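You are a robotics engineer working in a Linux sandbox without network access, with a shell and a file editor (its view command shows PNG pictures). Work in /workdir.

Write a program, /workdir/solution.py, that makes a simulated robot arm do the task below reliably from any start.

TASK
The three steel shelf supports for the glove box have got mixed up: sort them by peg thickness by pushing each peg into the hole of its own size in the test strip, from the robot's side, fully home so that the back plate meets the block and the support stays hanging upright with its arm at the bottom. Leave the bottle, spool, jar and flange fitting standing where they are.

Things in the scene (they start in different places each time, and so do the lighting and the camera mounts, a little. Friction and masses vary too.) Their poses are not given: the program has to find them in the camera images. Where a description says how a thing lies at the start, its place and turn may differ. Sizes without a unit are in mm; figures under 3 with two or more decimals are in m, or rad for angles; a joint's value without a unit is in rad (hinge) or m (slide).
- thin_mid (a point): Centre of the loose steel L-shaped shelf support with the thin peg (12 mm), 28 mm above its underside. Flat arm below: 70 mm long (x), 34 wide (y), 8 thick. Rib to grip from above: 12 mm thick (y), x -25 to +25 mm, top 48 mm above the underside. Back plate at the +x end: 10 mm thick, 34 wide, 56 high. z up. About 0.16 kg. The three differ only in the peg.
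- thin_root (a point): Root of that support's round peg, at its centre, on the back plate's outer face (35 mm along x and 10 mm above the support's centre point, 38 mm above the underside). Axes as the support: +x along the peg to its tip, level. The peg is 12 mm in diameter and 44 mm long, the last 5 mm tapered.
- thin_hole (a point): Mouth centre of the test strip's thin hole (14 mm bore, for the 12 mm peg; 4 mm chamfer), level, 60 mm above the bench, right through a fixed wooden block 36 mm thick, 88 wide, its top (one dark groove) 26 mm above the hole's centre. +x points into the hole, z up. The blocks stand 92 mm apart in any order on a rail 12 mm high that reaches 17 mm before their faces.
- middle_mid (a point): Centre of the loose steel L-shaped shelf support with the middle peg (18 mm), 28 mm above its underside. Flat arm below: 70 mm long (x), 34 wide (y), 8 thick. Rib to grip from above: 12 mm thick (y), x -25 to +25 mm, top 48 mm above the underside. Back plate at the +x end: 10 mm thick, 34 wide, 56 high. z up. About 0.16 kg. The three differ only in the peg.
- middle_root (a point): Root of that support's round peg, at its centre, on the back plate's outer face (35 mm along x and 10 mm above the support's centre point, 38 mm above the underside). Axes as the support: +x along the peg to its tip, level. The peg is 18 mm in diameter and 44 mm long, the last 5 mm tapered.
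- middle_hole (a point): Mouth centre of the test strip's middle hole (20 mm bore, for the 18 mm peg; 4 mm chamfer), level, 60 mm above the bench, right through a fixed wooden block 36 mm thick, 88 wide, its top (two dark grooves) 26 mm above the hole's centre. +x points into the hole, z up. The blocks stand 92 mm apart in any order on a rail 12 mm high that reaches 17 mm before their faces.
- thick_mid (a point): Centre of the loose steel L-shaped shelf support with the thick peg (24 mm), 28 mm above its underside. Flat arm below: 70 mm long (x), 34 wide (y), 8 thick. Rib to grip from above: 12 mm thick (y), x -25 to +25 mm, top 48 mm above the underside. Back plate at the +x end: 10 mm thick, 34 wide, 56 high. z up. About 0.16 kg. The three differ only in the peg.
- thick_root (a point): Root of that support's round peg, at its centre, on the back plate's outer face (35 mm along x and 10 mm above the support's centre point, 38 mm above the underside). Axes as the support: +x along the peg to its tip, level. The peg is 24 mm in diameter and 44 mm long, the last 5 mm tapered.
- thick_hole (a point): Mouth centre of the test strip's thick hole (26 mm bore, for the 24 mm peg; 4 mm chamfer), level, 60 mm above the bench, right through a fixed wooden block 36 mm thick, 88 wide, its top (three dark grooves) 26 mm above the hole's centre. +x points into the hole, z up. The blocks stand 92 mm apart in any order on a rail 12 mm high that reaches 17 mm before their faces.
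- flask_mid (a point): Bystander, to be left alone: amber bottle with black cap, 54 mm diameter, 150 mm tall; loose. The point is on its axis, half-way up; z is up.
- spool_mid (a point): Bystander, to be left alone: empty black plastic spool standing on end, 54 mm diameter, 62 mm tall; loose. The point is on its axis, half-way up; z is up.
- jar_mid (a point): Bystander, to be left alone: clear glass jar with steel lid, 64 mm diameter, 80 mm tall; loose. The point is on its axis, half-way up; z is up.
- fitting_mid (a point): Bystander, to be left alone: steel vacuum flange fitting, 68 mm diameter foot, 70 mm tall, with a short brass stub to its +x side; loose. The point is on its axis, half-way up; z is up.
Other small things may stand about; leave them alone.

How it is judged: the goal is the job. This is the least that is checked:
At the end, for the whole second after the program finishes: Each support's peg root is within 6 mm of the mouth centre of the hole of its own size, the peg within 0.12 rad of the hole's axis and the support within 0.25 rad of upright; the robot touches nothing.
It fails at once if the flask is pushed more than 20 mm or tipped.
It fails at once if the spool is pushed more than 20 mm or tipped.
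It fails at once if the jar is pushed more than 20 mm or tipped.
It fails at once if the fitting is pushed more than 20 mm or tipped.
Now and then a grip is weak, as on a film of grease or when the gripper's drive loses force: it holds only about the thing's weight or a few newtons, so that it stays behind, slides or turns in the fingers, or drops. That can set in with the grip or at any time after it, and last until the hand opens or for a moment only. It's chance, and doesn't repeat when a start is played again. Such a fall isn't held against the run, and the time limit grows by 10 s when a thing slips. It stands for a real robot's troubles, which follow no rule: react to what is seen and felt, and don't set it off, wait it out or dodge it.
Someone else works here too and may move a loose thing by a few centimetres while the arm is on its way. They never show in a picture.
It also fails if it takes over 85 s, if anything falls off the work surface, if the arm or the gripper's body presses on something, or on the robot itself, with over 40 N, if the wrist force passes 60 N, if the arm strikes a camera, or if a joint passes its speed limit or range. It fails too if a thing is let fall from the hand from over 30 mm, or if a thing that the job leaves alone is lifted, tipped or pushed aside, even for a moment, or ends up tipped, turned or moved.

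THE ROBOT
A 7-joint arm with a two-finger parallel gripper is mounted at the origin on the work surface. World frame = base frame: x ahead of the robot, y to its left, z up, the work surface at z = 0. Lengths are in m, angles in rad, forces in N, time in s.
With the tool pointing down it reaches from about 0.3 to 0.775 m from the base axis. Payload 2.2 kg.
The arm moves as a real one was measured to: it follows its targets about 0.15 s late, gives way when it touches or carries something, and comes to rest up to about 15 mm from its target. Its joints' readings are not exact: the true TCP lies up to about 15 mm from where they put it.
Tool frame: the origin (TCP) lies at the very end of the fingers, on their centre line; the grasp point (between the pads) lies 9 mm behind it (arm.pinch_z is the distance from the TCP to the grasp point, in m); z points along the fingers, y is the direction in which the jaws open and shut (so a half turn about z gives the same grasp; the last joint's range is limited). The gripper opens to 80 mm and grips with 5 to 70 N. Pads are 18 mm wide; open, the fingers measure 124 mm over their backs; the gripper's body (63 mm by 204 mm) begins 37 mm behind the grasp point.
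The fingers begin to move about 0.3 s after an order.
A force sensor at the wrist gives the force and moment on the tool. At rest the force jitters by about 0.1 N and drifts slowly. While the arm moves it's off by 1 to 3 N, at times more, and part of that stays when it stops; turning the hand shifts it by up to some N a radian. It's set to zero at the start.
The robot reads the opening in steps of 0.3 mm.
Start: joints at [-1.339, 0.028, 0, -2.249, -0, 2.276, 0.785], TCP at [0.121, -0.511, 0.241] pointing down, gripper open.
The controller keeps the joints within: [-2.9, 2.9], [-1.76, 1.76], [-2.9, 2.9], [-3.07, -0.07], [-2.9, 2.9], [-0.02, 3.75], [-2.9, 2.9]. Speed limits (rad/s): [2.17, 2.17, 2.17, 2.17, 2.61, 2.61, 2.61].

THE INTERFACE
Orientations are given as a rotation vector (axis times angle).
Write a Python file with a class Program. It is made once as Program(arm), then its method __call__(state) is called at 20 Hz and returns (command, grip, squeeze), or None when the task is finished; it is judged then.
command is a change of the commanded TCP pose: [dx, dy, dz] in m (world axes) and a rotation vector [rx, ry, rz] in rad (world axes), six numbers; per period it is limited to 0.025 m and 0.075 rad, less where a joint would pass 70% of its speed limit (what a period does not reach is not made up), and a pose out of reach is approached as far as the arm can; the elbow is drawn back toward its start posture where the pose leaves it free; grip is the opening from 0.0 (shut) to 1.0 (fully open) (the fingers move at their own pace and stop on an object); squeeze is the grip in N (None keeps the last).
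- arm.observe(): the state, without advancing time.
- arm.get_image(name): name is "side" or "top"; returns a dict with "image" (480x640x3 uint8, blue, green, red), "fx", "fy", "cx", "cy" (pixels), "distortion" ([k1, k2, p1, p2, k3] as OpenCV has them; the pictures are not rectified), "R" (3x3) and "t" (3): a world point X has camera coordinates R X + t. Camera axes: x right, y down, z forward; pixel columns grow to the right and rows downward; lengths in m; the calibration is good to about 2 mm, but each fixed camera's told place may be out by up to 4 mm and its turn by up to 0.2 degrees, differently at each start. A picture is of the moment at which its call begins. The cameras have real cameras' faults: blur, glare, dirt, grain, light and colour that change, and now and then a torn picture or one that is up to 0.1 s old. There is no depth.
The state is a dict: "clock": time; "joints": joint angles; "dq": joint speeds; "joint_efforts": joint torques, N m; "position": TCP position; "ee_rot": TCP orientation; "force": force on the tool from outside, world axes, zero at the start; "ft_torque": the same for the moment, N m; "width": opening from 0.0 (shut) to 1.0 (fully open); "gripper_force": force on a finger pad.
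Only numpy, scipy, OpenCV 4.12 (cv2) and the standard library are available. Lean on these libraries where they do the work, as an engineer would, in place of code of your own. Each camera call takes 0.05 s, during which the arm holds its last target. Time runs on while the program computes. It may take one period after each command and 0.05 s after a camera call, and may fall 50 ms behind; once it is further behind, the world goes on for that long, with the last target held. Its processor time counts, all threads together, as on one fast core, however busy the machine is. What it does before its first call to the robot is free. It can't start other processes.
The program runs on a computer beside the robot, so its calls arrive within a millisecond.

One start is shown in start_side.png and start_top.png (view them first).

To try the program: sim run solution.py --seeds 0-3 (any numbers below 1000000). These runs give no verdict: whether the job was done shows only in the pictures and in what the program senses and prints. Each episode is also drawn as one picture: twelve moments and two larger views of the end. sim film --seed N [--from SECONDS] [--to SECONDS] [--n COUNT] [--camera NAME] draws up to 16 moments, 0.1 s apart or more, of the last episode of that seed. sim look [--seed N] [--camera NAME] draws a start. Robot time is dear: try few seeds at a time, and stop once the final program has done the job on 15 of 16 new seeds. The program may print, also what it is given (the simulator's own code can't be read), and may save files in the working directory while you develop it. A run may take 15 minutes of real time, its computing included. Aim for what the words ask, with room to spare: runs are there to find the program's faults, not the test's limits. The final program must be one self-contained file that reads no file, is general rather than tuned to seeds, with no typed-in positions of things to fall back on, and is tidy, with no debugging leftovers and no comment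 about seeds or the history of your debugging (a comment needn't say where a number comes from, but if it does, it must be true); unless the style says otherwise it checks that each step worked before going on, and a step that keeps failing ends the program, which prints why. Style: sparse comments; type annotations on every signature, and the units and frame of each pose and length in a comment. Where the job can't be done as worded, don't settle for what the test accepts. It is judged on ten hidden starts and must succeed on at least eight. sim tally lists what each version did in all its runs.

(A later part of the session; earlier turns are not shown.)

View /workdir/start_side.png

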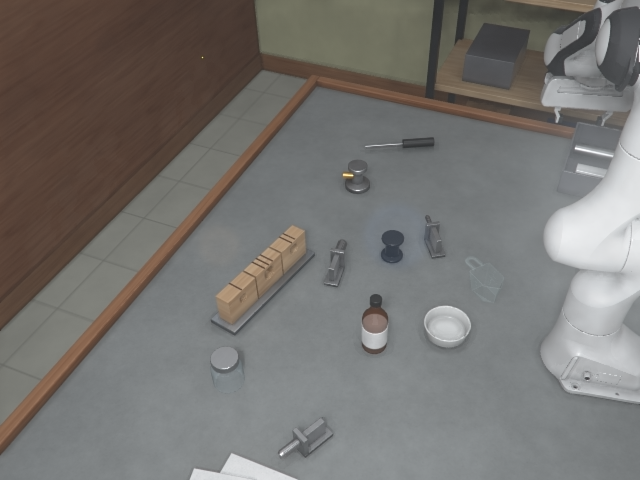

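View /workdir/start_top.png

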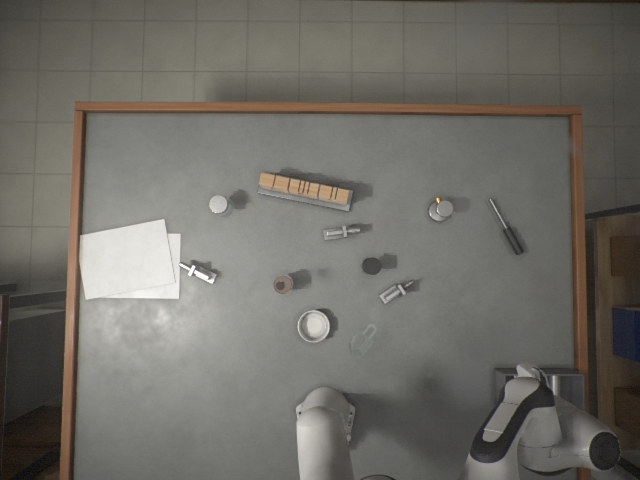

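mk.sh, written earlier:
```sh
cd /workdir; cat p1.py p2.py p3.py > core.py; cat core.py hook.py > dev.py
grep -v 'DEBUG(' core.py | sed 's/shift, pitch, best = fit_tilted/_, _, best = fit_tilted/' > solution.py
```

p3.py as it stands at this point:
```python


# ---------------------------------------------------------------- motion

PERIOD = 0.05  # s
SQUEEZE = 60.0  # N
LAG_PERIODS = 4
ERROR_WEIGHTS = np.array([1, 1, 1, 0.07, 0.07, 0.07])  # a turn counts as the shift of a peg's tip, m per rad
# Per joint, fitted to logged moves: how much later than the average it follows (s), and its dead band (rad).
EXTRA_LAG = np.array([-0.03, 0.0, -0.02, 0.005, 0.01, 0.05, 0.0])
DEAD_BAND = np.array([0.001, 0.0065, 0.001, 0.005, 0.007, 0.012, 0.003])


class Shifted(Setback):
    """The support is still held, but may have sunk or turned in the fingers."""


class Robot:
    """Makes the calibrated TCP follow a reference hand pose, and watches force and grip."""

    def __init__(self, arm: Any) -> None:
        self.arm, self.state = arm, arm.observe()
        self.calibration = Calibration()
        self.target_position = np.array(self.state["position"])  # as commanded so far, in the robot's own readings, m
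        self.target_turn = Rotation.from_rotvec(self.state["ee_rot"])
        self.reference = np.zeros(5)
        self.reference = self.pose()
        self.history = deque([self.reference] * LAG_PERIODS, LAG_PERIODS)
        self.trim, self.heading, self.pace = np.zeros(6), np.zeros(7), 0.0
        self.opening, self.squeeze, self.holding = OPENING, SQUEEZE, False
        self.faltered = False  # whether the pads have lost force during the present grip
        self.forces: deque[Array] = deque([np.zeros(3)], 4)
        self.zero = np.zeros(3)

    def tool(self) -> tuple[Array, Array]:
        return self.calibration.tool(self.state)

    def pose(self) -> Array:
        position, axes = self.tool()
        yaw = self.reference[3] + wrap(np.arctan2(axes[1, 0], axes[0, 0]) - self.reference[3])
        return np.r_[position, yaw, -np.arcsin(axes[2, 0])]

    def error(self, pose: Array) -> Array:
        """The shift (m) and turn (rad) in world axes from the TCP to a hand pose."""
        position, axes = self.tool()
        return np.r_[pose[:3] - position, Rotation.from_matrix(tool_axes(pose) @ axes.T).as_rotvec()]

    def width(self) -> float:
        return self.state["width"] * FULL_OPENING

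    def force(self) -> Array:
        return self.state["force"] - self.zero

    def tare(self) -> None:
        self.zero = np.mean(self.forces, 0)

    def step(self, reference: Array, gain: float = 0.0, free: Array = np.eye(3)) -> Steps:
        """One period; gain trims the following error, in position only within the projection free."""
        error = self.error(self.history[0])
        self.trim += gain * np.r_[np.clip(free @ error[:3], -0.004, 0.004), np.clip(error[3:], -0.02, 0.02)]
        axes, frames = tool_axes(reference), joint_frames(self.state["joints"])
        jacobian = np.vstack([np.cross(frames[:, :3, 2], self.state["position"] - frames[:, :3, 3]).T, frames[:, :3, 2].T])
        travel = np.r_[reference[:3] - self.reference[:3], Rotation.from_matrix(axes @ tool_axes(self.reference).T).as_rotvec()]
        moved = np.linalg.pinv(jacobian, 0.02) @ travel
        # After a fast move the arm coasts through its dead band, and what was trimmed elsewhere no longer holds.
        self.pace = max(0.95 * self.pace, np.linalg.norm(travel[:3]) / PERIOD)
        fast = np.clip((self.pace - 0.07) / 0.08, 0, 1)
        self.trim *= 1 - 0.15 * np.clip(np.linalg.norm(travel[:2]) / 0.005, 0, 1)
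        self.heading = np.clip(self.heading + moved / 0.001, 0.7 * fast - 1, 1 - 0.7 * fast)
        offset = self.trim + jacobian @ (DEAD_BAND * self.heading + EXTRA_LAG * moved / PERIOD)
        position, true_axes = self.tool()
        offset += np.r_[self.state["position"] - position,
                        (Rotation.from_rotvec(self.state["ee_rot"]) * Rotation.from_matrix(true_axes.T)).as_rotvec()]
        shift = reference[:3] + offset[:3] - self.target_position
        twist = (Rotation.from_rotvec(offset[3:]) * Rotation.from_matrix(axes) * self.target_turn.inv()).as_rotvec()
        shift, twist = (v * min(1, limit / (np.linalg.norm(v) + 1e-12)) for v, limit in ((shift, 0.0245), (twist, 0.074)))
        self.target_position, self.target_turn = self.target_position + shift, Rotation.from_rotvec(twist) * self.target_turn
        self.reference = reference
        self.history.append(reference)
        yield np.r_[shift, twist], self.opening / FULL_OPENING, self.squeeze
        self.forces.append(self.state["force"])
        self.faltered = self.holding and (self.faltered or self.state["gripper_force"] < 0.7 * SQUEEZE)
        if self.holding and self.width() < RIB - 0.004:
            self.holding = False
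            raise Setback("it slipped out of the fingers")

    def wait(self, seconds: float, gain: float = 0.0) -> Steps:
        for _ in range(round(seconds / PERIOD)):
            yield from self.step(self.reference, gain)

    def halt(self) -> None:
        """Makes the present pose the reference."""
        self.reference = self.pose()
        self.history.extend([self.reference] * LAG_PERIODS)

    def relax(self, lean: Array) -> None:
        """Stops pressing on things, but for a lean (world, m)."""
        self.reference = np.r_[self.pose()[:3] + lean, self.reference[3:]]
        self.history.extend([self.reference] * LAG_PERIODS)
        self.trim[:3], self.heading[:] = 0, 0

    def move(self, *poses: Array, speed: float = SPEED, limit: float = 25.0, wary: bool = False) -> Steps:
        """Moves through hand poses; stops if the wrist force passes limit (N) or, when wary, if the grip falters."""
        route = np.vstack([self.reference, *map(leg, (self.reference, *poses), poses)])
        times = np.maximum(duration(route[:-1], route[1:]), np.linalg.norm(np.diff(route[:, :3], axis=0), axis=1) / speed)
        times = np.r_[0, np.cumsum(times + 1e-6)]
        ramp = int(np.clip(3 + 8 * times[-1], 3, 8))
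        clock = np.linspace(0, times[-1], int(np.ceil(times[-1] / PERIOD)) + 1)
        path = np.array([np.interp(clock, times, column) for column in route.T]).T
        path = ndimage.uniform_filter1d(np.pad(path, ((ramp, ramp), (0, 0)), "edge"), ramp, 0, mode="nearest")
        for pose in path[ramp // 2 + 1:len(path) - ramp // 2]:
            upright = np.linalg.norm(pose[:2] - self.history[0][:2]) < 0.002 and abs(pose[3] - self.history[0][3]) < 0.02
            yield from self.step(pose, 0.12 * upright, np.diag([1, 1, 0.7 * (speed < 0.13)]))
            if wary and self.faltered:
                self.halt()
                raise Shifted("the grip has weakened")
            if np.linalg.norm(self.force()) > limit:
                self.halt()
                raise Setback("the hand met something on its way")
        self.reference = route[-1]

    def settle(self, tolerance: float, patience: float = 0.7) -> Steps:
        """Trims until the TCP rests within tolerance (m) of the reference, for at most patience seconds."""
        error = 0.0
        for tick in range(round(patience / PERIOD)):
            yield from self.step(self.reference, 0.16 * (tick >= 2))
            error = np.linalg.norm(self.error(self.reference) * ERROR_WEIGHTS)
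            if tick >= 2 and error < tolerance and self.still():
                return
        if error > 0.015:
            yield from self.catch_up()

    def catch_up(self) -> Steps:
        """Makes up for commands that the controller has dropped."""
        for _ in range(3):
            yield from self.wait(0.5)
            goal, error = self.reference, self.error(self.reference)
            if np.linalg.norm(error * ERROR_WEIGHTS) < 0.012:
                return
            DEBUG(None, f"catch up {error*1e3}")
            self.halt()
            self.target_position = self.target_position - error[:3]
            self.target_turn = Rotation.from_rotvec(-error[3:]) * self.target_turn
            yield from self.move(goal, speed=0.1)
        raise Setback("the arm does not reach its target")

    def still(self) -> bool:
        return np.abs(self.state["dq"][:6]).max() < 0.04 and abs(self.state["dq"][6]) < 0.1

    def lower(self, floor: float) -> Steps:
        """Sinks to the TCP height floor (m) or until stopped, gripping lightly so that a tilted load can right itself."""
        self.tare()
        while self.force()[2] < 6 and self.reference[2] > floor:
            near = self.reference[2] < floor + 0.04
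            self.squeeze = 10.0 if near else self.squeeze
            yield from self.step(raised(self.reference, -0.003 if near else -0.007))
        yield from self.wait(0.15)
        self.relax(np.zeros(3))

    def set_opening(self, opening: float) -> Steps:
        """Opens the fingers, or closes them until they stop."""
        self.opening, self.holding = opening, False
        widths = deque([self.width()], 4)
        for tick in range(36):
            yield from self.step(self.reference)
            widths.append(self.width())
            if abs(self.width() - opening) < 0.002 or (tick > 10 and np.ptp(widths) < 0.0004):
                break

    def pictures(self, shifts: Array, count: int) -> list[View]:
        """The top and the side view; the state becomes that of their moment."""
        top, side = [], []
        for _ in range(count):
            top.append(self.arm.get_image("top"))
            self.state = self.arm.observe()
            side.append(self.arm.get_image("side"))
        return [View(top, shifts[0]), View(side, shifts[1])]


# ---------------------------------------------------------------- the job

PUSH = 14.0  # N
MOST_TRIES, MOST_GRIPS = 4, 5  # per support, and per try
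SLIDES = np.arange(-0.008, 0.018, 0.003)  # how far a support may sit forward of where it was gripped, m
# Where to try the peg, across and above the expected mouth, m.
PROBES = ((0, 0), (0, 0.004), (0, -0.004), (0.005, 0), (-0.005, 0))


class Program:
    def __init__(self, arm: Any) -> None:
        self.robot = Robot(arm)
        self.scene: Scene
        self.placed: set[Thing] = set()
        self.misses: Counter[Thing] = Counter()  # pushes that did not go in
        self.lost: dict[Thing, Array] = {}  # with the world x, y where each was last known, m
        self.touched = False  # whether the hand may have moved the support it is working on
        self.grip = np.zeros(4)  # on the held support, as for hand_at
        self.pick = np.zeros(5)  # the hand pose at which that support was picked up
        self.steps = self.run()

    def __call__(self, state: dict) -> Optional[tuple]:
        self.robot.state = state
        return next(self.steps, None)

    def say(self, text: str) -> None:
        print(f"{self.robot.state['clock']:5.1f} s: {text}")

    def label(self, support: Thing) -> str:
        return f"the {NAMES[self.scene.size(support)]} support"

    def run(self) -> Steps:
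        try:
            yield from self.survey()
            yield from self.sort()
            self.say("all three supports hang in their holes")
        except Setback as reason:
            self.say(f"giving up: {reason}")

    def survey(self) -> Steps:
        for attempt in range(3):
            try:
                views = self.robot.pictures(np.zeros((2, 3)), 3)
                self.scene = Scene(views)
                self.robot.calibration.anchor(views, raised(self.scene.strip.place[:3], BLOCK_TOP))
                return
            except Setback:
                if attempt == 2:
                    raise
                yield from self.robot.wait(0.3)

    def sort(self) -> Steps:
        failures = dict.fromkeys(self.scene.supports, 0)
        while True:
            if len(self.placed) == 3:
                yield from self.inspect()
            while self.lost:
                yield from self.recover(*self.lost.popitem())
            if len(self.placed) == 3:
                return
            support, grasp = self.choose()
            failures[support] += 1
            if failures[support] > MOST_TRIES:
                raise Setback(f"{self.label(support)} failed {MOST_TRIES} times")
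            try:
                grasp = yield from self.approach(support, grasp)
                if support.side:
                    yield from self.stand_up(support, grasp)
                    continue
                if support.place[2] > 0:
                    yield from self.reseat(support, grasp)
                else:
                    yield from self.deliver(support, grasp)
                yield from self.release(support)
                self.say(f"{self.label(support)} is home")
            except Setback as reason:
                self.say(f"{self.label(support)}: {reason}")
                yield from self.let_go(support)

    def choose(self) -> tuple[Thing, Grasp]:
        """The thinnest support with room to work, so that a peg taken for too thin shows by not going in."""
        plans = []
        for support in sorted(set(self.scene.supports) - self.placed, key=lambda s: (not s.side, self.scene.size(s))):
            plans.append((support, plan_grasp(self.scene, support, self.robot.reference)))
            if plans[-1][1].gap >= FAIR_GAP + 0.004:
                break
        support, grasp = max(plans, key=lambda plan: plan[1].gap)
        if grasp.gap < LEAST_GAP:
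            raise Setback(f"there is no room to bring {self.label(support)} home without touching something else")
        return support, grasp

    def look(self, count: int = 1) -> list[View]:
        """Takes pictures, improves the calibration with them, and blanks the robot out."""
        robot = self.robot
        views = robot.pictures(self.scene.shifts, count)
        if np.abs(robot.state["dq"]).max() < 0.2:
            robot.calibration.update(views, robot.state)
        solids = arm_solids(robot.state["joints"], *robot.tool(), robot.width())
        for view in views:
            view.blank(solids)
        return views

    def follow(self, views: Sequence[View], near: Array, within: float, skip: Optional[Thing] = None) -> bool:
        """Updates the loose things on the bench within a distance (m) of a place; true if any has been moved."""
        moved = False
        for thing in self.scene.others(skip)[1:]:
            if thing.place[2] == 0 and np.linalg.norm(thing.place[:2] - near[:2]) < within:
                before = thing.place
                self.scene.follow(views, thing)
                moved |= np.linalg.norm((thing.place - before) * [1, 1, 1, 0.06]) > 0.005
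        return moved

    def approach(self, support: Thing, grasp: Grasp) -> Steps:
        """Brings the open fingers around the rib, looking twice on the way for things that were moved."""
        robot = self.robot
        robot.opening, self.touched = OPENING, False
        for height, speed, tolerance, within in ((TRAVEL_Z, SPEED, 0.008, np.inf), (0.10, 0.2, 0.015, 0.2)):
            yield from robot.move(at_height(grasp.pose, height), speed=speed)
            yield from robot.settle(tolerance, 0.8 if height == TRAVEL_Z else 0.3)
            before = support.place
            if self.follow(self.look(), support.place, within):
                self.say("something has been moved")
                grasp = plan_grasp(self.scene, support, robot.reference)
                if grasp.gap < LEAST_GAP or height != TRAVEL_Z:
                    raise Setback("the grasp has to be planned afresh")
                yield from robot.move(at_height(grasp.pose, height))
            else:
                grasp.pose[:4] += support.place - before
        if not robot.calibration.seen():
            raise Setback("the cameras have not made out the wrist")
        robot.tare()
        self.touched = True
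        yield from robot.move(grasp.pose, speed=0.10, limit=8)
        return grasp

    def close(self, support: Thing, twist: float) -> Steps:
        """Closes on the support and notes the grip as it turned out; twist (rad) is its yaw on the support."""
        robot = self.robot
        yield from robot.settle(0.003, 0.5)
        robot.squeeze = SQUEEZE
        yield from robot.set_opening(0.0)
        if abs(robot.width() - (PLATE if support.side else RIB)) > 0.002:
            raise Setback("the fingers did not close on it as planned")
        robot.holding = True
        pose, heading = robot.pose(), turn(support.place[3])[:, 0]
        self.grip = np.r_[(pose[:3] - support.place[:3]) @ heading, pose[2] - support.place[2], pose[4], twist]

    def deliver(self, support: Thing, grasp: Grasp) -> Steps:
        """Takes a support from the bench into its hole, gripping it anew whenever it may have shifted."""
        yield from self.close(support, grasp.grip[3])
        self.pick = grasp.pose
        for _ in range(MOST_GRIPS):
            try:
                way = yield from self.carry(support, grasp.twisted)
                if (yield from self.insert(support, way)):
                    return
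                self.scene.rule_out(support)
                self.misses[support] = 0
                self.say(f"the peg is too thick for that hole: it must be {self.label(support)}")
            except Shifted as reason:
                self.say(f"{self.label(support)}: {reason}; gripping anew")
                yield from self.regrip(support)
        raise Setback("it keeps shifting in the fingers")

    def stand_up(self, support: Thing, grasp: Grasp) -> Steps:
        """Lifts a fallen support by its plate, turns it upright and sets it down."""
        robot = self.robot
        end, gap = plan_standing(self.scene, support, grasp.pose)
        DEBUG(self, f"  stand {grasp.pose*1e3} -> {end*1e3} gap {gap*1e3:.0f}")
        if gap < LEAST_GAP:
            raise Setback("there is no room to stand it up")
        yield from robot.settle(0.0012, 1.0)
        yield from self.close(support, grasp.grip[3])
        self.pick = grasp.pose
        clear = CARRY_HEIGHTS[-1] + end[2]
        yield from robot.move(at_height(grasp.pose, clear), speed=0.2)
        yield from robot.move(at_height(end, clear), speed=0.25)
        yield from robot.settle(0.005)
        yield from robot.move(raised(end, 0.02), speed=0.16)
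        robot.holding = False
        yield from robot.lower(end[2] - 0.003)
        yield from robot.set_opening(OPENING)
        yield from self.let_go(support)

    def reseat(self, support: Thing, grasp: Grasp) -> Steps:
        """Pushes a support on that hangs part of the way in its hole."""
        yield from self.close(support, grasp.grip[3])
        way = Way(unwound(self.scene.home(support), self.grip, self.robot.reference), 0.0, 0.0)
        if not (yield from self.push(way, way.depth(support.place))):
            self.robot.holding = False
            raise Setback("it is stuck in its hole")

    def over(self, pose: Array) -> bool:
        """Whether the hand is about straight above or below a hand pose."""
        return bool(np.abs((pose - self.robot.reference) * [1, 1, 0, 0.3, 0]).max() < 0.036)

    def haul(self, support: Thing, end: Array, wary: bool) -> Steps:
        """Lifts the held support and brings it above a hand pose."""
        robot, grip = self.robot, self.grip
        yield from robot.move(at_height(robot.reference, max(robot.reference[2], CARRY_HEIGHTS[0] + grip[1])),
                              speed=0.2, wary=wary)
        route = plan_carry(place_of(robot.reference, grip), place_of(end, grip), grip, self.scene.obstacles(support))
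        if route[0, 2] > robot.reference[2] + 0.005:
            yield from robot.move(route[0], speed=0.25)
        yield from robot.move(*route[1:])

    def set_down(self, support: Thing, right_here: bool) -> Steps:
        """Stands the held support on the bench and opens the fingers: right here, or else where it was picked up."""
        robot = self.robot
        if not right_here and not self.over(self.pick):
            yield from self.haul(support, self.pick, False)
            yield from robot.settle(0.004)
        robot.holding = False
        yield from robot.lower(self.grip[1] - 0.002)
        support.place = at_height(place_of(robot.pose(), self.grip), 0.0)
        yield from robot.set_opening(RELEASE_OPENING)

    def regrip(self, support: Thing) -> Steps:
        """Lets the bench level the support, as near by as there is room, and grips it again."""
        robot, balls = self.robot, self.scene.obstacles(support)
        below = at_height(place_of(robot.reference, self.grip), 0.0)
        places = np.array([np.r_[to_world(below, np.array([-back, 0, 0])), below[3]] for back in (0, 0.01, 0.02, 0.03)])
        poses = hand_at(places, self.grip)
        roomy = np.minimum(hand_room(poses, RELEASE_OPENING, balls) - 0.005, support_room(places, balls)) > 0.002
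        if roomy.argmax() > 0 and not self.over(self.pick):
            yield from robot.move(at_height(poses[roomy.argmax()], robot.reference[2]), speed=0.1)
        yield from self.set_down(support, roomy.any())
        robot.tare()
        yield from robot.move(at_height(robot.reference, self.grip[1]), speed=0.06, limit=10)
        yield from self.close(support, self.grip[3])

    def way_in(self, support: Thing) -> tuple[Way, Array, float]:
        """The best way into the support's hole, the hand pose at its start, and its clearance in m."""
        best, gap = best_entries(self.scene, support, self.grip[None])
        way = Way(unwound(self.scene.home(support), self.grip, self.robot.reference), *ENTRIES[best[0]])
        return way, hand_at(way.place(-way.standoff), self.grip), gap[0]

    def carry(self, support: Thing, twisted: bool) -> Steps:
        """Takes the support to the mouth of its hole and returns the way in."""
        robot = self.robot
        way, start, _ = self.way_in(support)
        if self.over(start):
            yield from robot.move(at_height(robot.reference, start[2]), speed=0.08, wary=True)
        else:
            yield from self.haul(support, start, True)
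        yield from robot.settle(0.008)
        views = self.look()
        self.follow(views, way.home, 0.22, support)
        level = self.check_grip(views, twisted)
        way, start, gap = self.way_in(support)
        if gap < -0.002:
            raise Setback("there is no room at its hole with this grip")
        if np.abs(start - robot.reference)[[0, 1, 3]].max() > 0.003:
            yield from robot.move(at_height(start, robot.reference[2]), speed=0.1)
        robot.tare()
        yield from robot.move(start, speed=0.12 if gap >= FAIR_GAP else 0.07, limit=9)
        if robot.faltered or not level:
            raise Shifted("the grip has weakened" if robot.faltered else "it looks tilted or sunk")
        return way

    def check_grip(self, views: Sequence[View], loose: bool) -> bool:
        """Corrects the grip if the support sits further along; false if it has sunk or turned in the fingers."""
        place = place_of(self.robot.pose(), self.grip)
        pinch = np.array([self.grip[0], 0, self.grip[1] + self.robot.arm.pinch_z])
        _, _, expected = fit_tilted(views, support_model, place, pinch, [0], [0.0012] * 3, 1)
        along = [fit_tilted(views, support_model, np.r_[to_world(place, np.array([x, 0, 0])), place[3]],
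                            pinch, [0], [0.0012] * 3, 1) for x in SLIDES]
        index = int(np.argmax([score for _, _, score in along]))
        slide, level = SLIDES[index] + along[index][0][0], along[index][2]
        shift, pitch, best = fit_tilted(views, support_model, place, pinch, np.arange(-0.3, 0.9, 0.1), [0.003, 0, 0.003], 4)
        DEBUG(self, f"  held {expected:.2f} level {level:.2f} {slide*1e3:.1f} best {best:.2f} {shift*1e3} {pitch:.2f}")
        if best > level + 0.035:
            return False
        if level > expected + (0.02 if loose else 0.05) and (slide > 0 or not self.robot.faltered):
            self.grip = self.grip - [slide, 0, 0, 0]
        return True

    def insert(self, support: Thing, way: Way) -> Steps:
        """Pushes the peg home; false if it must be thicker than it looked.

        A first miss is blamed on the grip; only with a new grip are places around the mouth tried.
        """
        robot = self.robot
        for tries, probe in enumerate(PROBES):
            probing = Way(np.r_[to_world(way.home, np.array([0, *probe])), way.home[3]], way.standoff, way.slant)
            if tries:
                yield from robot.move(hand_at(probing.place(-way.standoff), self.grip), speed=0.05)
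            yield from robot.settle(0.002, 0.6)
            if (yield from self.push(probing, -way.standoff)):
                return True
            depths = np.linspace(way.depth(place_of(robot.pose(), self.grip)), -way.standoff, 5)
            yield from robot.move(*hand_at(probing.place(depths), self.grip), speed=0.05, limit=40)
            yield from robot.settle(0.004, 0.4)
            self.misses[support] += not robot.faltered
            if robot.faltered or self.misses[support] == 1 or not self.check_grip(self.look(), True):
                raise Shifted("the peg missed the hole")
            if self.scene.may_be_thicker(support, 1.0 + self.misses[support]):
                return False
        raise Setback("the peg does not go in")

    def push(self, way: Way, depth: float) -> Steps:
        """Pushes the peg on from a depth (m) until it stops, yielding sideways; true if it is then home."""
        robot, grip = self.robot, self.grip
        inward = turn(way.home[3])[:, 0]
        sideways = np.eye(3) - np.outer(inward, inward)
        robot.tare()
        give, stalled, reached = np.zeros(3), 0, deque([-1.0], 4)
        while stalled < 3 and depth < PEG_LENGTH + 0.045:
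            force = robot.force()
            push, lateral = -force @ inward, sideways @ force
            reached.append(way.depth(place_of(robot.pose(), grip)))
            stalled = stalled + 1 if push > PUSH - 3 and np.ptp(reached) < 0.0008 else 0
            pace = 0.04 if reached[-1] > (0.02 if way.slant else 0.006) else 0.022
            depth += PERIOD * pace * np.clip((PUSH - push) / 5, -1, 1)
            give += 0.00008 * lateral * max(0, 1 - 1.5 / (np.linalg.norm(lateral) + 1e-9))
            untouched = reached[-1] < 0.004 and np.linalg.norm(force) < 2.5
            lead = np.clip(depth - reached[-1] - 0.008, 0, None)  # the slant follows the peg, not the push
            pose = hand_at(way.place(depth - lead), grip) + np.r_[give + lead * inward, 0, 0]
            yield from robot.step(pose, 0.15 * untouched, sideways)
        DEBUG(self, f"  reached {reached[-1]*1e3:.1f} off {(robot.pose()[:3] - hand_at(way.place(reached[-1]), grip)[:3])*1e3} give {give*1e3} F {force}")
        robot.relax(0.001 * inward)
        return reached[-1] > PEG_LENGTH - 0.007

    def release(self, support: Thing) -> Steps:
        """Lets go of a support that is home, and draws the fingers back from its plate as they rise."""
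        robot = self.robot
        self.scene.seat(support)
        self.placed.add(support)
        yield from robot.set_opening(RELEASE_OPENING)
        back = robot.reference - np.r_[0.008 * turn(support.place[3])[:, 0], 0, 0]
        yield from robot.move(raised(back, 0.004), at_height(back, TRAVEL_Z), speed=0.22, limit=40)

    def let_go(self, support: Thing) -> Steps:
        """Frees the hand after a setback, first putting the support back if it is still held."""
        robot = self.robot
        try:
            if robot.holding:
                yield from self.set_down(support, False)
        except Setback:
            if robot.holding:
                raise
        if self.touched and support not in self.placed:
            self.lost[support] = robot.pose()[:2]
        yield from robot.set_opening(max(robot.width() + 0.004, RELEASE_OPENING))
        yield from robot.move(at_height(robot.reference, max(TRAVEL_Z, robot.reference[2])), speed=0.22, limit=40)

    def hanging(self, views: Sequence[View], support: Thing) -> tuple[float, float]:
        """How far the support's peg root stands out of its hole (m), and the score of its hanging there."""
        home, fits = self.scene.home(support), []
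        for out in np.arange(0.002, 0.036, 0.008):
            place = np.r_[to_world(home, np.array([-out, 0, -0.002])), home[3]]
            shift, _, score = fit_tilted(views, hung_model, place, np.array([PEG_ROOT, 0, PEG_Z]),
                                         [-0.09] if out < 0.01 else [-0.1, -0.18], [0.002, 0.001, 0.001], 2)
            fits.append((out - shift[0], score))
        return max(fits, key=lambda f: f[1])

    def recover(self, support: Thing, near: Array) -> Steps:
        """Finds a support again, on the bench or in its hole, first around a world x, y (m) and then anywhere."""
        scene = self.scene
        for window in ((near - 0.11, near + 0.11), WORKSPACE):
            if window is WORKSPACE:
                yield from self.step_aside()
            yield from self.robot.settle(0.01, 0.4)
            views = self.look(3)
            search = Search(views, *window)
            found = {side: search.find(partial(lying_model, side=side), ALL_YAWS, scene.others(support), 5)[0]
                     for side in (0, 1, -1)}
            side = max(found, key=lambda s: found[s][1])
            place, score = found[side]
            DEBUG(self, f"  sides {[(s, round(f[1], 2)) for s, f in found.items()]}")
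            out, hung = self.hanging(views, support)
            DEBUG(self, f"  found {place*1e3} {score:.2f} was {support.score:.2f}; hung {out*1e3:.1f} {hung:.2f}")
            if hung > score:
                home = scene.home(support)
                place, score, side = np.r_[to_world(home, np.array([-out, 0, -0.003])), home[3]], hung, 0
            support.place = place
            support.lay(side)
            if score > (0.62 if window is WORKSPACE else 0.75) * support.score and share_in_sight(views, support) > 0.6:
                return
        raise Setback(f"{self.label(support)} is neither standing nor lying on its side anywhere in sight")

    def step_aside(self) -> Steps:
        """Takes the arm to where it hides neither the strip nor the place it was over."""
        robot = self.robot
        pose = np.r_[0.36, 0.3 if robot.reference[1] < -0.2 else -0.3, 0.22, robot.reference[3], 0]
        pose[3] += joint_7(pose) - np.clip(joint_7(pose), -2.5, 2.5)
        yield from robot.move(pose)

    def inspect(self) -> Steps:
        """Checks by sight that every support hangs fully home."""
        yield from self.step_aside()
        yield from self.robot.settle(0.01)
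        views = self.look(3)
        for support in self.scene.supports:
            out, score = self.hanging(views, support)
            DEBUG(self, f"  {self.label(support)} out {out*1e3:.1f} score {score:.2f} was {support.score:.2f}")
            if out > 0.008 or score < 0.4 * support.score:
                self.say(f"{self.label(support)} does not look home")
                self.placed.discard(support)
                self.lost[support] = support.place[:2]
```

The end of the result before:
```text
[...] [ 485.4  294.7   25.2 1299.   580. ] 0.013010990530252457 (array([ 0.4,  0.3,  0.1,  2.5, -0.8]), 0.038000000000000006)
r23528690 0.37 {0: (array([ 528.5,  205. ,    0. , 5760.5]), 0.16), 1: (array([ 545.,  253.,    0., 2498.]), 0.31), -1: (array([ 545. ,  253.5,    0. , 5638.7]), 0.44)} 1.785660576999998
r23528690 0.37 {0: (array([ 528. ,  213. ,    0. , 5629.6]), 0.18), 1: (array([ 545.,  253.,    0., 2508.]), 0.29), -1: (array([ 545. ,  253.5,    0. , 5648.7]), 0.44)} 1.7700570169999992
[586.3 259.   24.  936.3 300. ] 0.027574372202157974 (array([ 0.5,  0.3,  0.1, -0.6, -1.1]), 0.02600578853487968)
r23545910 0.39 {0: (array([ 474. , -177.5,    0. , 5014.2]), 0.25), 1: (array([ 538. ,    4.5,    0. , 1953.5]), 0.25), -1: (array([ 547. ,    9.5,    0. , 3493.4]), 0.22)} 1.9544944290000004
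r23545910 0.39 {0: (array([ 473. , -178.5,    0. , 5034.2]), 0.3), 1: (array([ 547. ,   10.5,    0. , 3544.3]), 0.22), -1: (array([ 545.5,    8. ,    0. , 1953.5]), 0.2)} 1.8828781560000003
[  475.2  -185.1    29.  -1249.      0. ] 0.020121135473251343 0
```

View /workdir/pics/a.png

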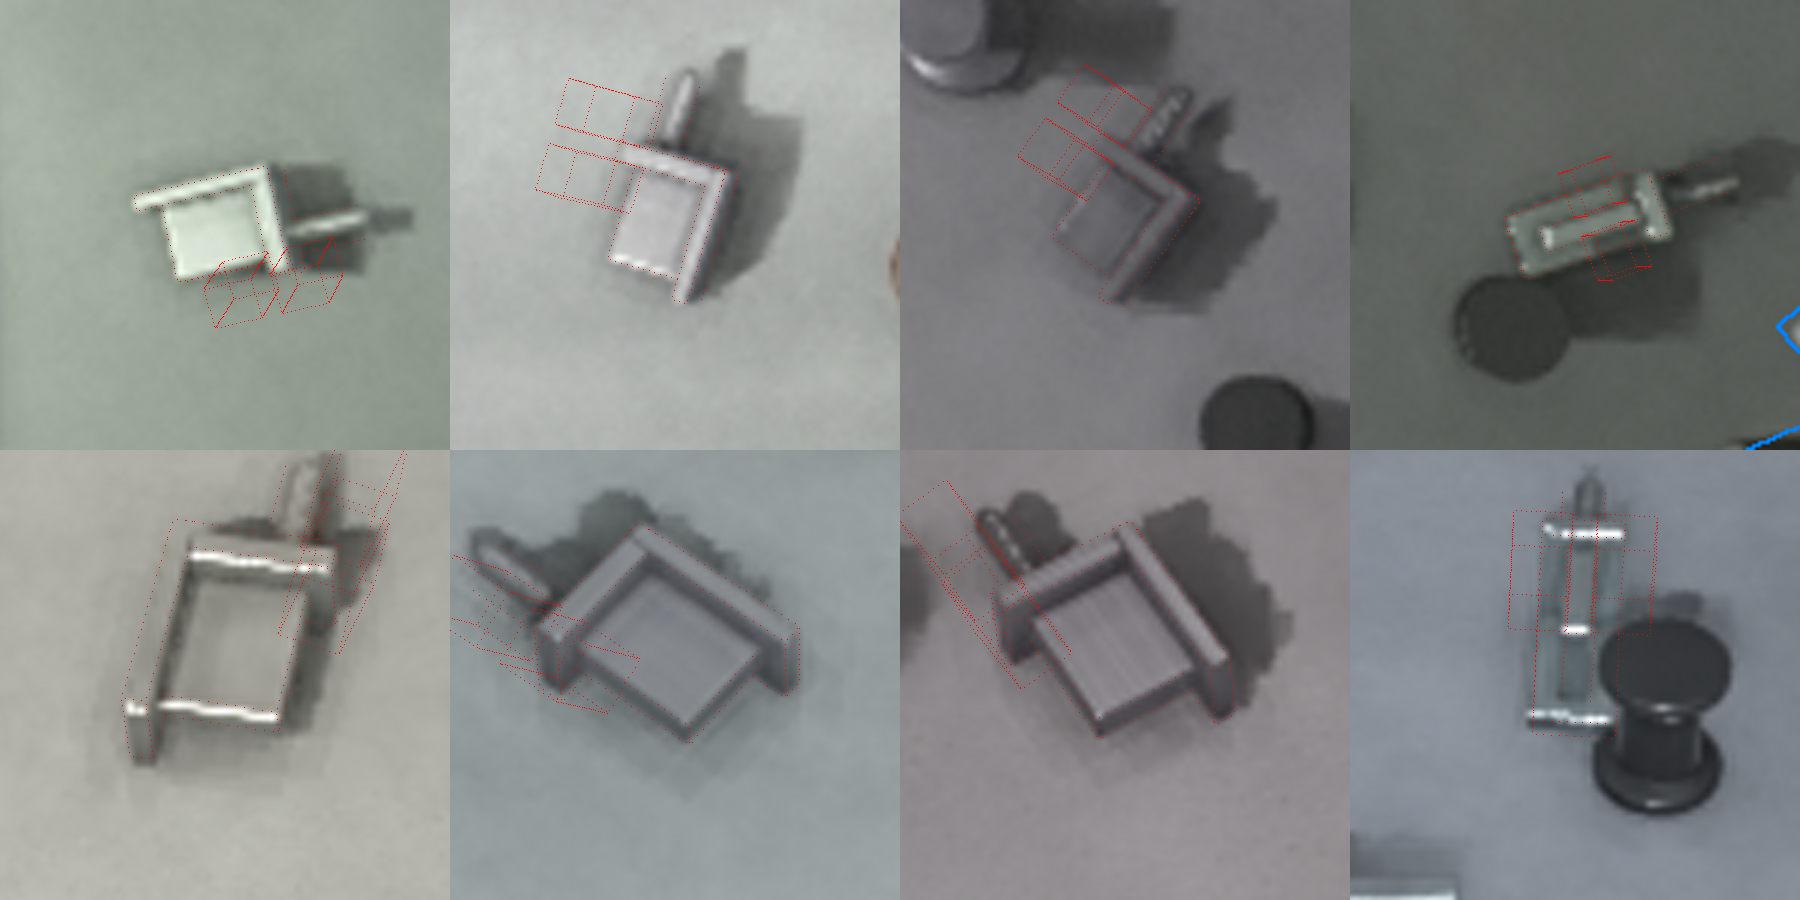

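```bash
cd /workdir && python3 - <<'E'
s=open('p3.py').read()
s=s.replace("(near - 0.11, near + 0.11)","(near - 0.17, near + 0.17)")
s=s.replace('''            side = max(found, key=lambda s: found[s][1])
            place, score = found[side]
''','''            scores = {side: score * (0.8 if side else 1) for side, (_, score) in found.items()}  # lying fits more readily
            side = max(scores, key=scores.get)
            place, score = found[side][0], scores[side]
''')
open('p3.py','w').write(s)
E
sh mk.sh; cat dev.py drop.py > devdrop.py;  mv runs/*.pkl old/; sim run devdrop.py --seeds 44,45,46,48 | grep -v drawn
```

```text
seed 44: ran (32.74 s, 4.14 s of it while the program computed)
  peaks (forces smoothed over 0.04 s; joint_speed as a share of its limit): {'wrist_N': 16.21, 'joint_speed': 0.6}
  printed:
      0.2 s: strip [668.5 -55.5   0.  189.9] holes (2, 1, 0) margin 1.0 2:[ 524.5  -52.5    0.  1580.8] 1:[ 603.5 -370.     0.  1007.2] 0:[ 509.5  398.5    0.  4248.8]
      0.2 s: pick 0 gap 18 grip [   7.    34.     0.  3141.6] twist 0.00
     10.1 s:   gripped [   6.3   33.6    0.7 3141.6] w 11.4 F 60
    DROP at 11.2083
     12.0 s: the thin support: it slipped out of the fingers
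     13.6 s:   sides [(0, 0.36), (1, 0.17), (-1, 0.2)]
     13.6 s:   found [ 513.1  372.7    0.  4328.8] 0.36 was 0.34; hung 22.0 0.06
     13.6 s: pick 0 gap 17 grip [   7.    34.     0.  3141.6] twist 0.00
     19.5 s:   gripped [   7.    34.8   -2.9 3141.6] w 11.4 F 60
     22.7 s:   held 0.32 level 0.32 -1.4 best 0.32 [ 3.  0. -6.] 0.10
     24.1 s: the thin support: the grip has weakened; gripping anew
     26.4 s:   gripped [   6.2   34.1   -4.4 3141.6] w 11.4 F 60
     27.3 s:   held 0.37 level 0.37 0.4 best 0.36 [ 3.   0.  -4.5] 0.00
     28.5 s:   insert 0.006 -0.46
     31.1 s:   reached 42.1 off [ 0.1 -0.6  0. ] give [ 0.1 -0.5  2.6] F [-14.3  -3.5   5.8]
    /workdir/runs/r23776750.pkl weak [11.6, 20.5] [ 3.1 10.1  3.2  0.   3.8  1.3 -0.   1.7 -3.1] dq [35.3 51.3 16.1 54.2 34.2 18.3 60.3]
seed 45: ran (45.69 s, 4.64 s of it while the program computed)
  peaks (forces smoothed over 0.04 s; joint_speed as a share of its limit): {'wrist_N': 17.43, 'joint_speed': 0.52}
  printed:
      0.2 s: strip [685.4 -20.3   0.  125.5] holes (0, 2, 1) margin 3.0 1:[ 422.  -327.5    0.  2326.2] 0:[401. 321.   0. -20.] 2:[ 456.    26.5    0.  1037.2]
      0.2 s: pick 0 gap 25 grip [ 7. 29.  0.  0.] twist 0.00
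      9.5 s:   gripped [ 9.2 26.9 -8.   0. ] w 11.4 F 60
    DROP at 10.6333
     11.4 s: the thin support: it slipped out of the fingers
     13.1 s:   sides [(0, 0.16), (1, 0.25), (-1, 0.44)]
     13.1 s:   found [ 452.6  281.5    0.  6152.3] 0.35 was 0.39; hung 24.0 0.08
     13.1 s: pick 0 gap 21 grip [    0.      0.      0.  -4712.4] twist -1.57
     19.0 s:   stand [ 485.9  302.5   26.1 1462.4  720. ] -> [ 430.1  332.7   49.1 2247.8 -700. ] gap 29
     20.3 s:   gripped [   30.7    26.3   721.4 -4712.4] w 9.2 F 60
     29.3 s:   sides [(0, 0.44), (1, 0.29), (-1, 0.22)]
     29.3 s:   found [405.7 319.1   0.  634.5] 0.44 was 0.39; hung 24.0 0.11
     29.3 s: pick 0 gap 25 grip [   7.    29.     0.  3141.6] twist 0.00
     36.5 s:   gripped [   8.7   27.3   -3.1 3141.6] w 11.4 F 60
     39.8 s:   held 0.34 level 0.34 1.0 best 0.33 [0. 0. 0.] 0.00
     41.4 s:   insert 0.01 0.0
     43.9 s:   reached 43.4 off [ 0.2 -1.9  1.2] give [ 0.3 -2.1  4. ] F [-15.7  -2.4   6.1]
    /workdir/runs/r23789508.pkl weak [11.0, 11.4] [ 5.3  6.2  2.3 -2.3 -0.8 -0.4 -0.3  1.2 -0.1] dq [34.7 51.7 21.1 44.9 45.4 29.2 42.6]
seed 46: ran (55.38 s, 4.28 s of it while the program computed)
  peaks (forces smoothed over 0.04 s; joint_speed as a share of its limit): {'wrist_N': 6.24, 'joint_speed': 0.78}
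  printed:
      0.2 s: strip [ 666.8 -147.     0.    49.4] holes (0, 1, 2) margin 4.7 1:[ 396.  -313.     0.  2990.7] 0:[ 495.   312.5    0.  5598.7] 2:[ 509.    68.     0.  3705.2]
      0.2 s: pick 0 gap 21 grip [ 7. 34.  0.  0.] twist 0.00
      9.7 s:   gripped [ 7.7 31.7  1.2  0. ] w 11.4 F 60
    DROP at 10.7583
     11.6 s: the thin support: it slipped out of the fingers
     13.2 s:   sides [(0, 0.15), (1, 0.31), (-1, 0.44)]
     13.2 s:   found [ 544.4  253.5    0.  5639.6] 0.35 was 0.37; hung 23.0 0.06
     13.2 s: pick 0 gap 28 grip [    0.      0.      0.  -4712.4] twist -1.57
     18.8 s:   stand [585.9 258.6  24.  929.7 300. ] -> [  471.5   292.6    52.9  -641.1 -1120. ] gap 26
     20.0 s:   gripped [   30.9    24.7   295.  -4712.4] w 8.9 F 60
    catch up [ -11.5    5.2   -0.3    5.5 -167.5 -157.4]
    catch up [ -3.1  -0.6  11.2  19.5 -44.8  61.4]
     32.0 s:   sides [(0, 0.37), (1, 0.23), (-1, 0.18)]
     32.0 s:   found [ 501.4  309.8    0.  4077.9] 0.37 was 0.37; hung 24.0 0.05
     32.0 s: pick 0 gap 17 grip [ 7. 29.  0.  0.] twist 0.00
    catch up [ 158.2   -1.1  119.4 -345.5 -382.2  606.6]
    catch up [ 105.1   31.5  101.7 -263.2  -76.2   75.1]
    catch up [  79.9   33.    85.6 -155.3   57.    11. ]
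     45.4 s: the thin support: the arm does not reach its target
     46.0 s: pick 0 gap 17 grip [ 7. 29.  0.  0.] twist 0.00
    catch up [ 75.7  39.5  93.3 -47.4 112.1   1.7]
    catch up [ 57.3  37.3  62.  -97.5 155.   -4.4]
    catch up [ 63.7  38.7  70.2 -57.2 156.1 -41.7]
     53.0 s: the thin support: the arm does not reach its target
     53.7 s: giving up: the thin support failed 4 times
    /workdir/runs/r23794575.pkl weak [11.1, 11.5] [ 4.5  8.5 -0.3  1.2  0.9 -1.2 -0.1  0.5  1.8] dq [76.9 55.6 70.5 45.6 71.7 64.7 70.9]
seed 48: ran (27.66 s, 3.86 s of it while the program computed)
  peaks (forces smoothed over 0.04 s; joint_speed as a share of its limit): {'wrist_N': 16.31, 'joint_speed': 0.58}; upsets: ['thin_support was moved 16 mm at 3.8 s']
  printed:
      0.2 s: strip [661.3  41.7   0.   78.5] holes (0, 1, 2) margin 2.3 1:[ 583.5  317.     0.  1902.6] 2:[ 476.5   65.     0.  2979.8] 0:[ 531.5 -205.     0.  1903.5]
      0.2 s: pick 0 gap 25 grip [ 7. 29.  0.  0.] twist 0.00
      5.6 s: something has been moved
     10.2 s:   gripped [ 6.7 29.   3.5  0. ] w 11.4 F 60
    DROP at 11.3667
     12.1 s: the thin support: it slipped out of the fingers
     13.7 s:   sides [(0, 0.32), (1, 0.18), (-1, 0.22)]
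     13.7 s:   found [ 546.4 -197.2    0.  1118.1] 0.32 was 0.31; hung 30.0 0.05
     13.7 s: pick 0 gap 23 grip [ 7. 29.  0.  0.] twist 0.00
     19.0 s:   gripped [ 6.9 29.1  0.1  0. ] w 11.4 F 60
     21.5 s:   held 0.31 level 0.31 -2.0 best 0.30 [-1.5  0.   6. ] 0.00
     23.5 s:   insert 0.01 0.0
     26.0 s:   reached 45.2 off [ 0.  -0.2  0.6] give [ 0.  -0.4  2.4] F [-14.9  -1.5   5.8]
    /workdir/runs/r23770884.pkl weak [11.7] [ 2.3  4.6  3.3 -0.9  2.7  1.6  0.1  2.   1.5] dq [21.5 23.2  8.6 14.3  5.8 20.  58. ]
4 run
```

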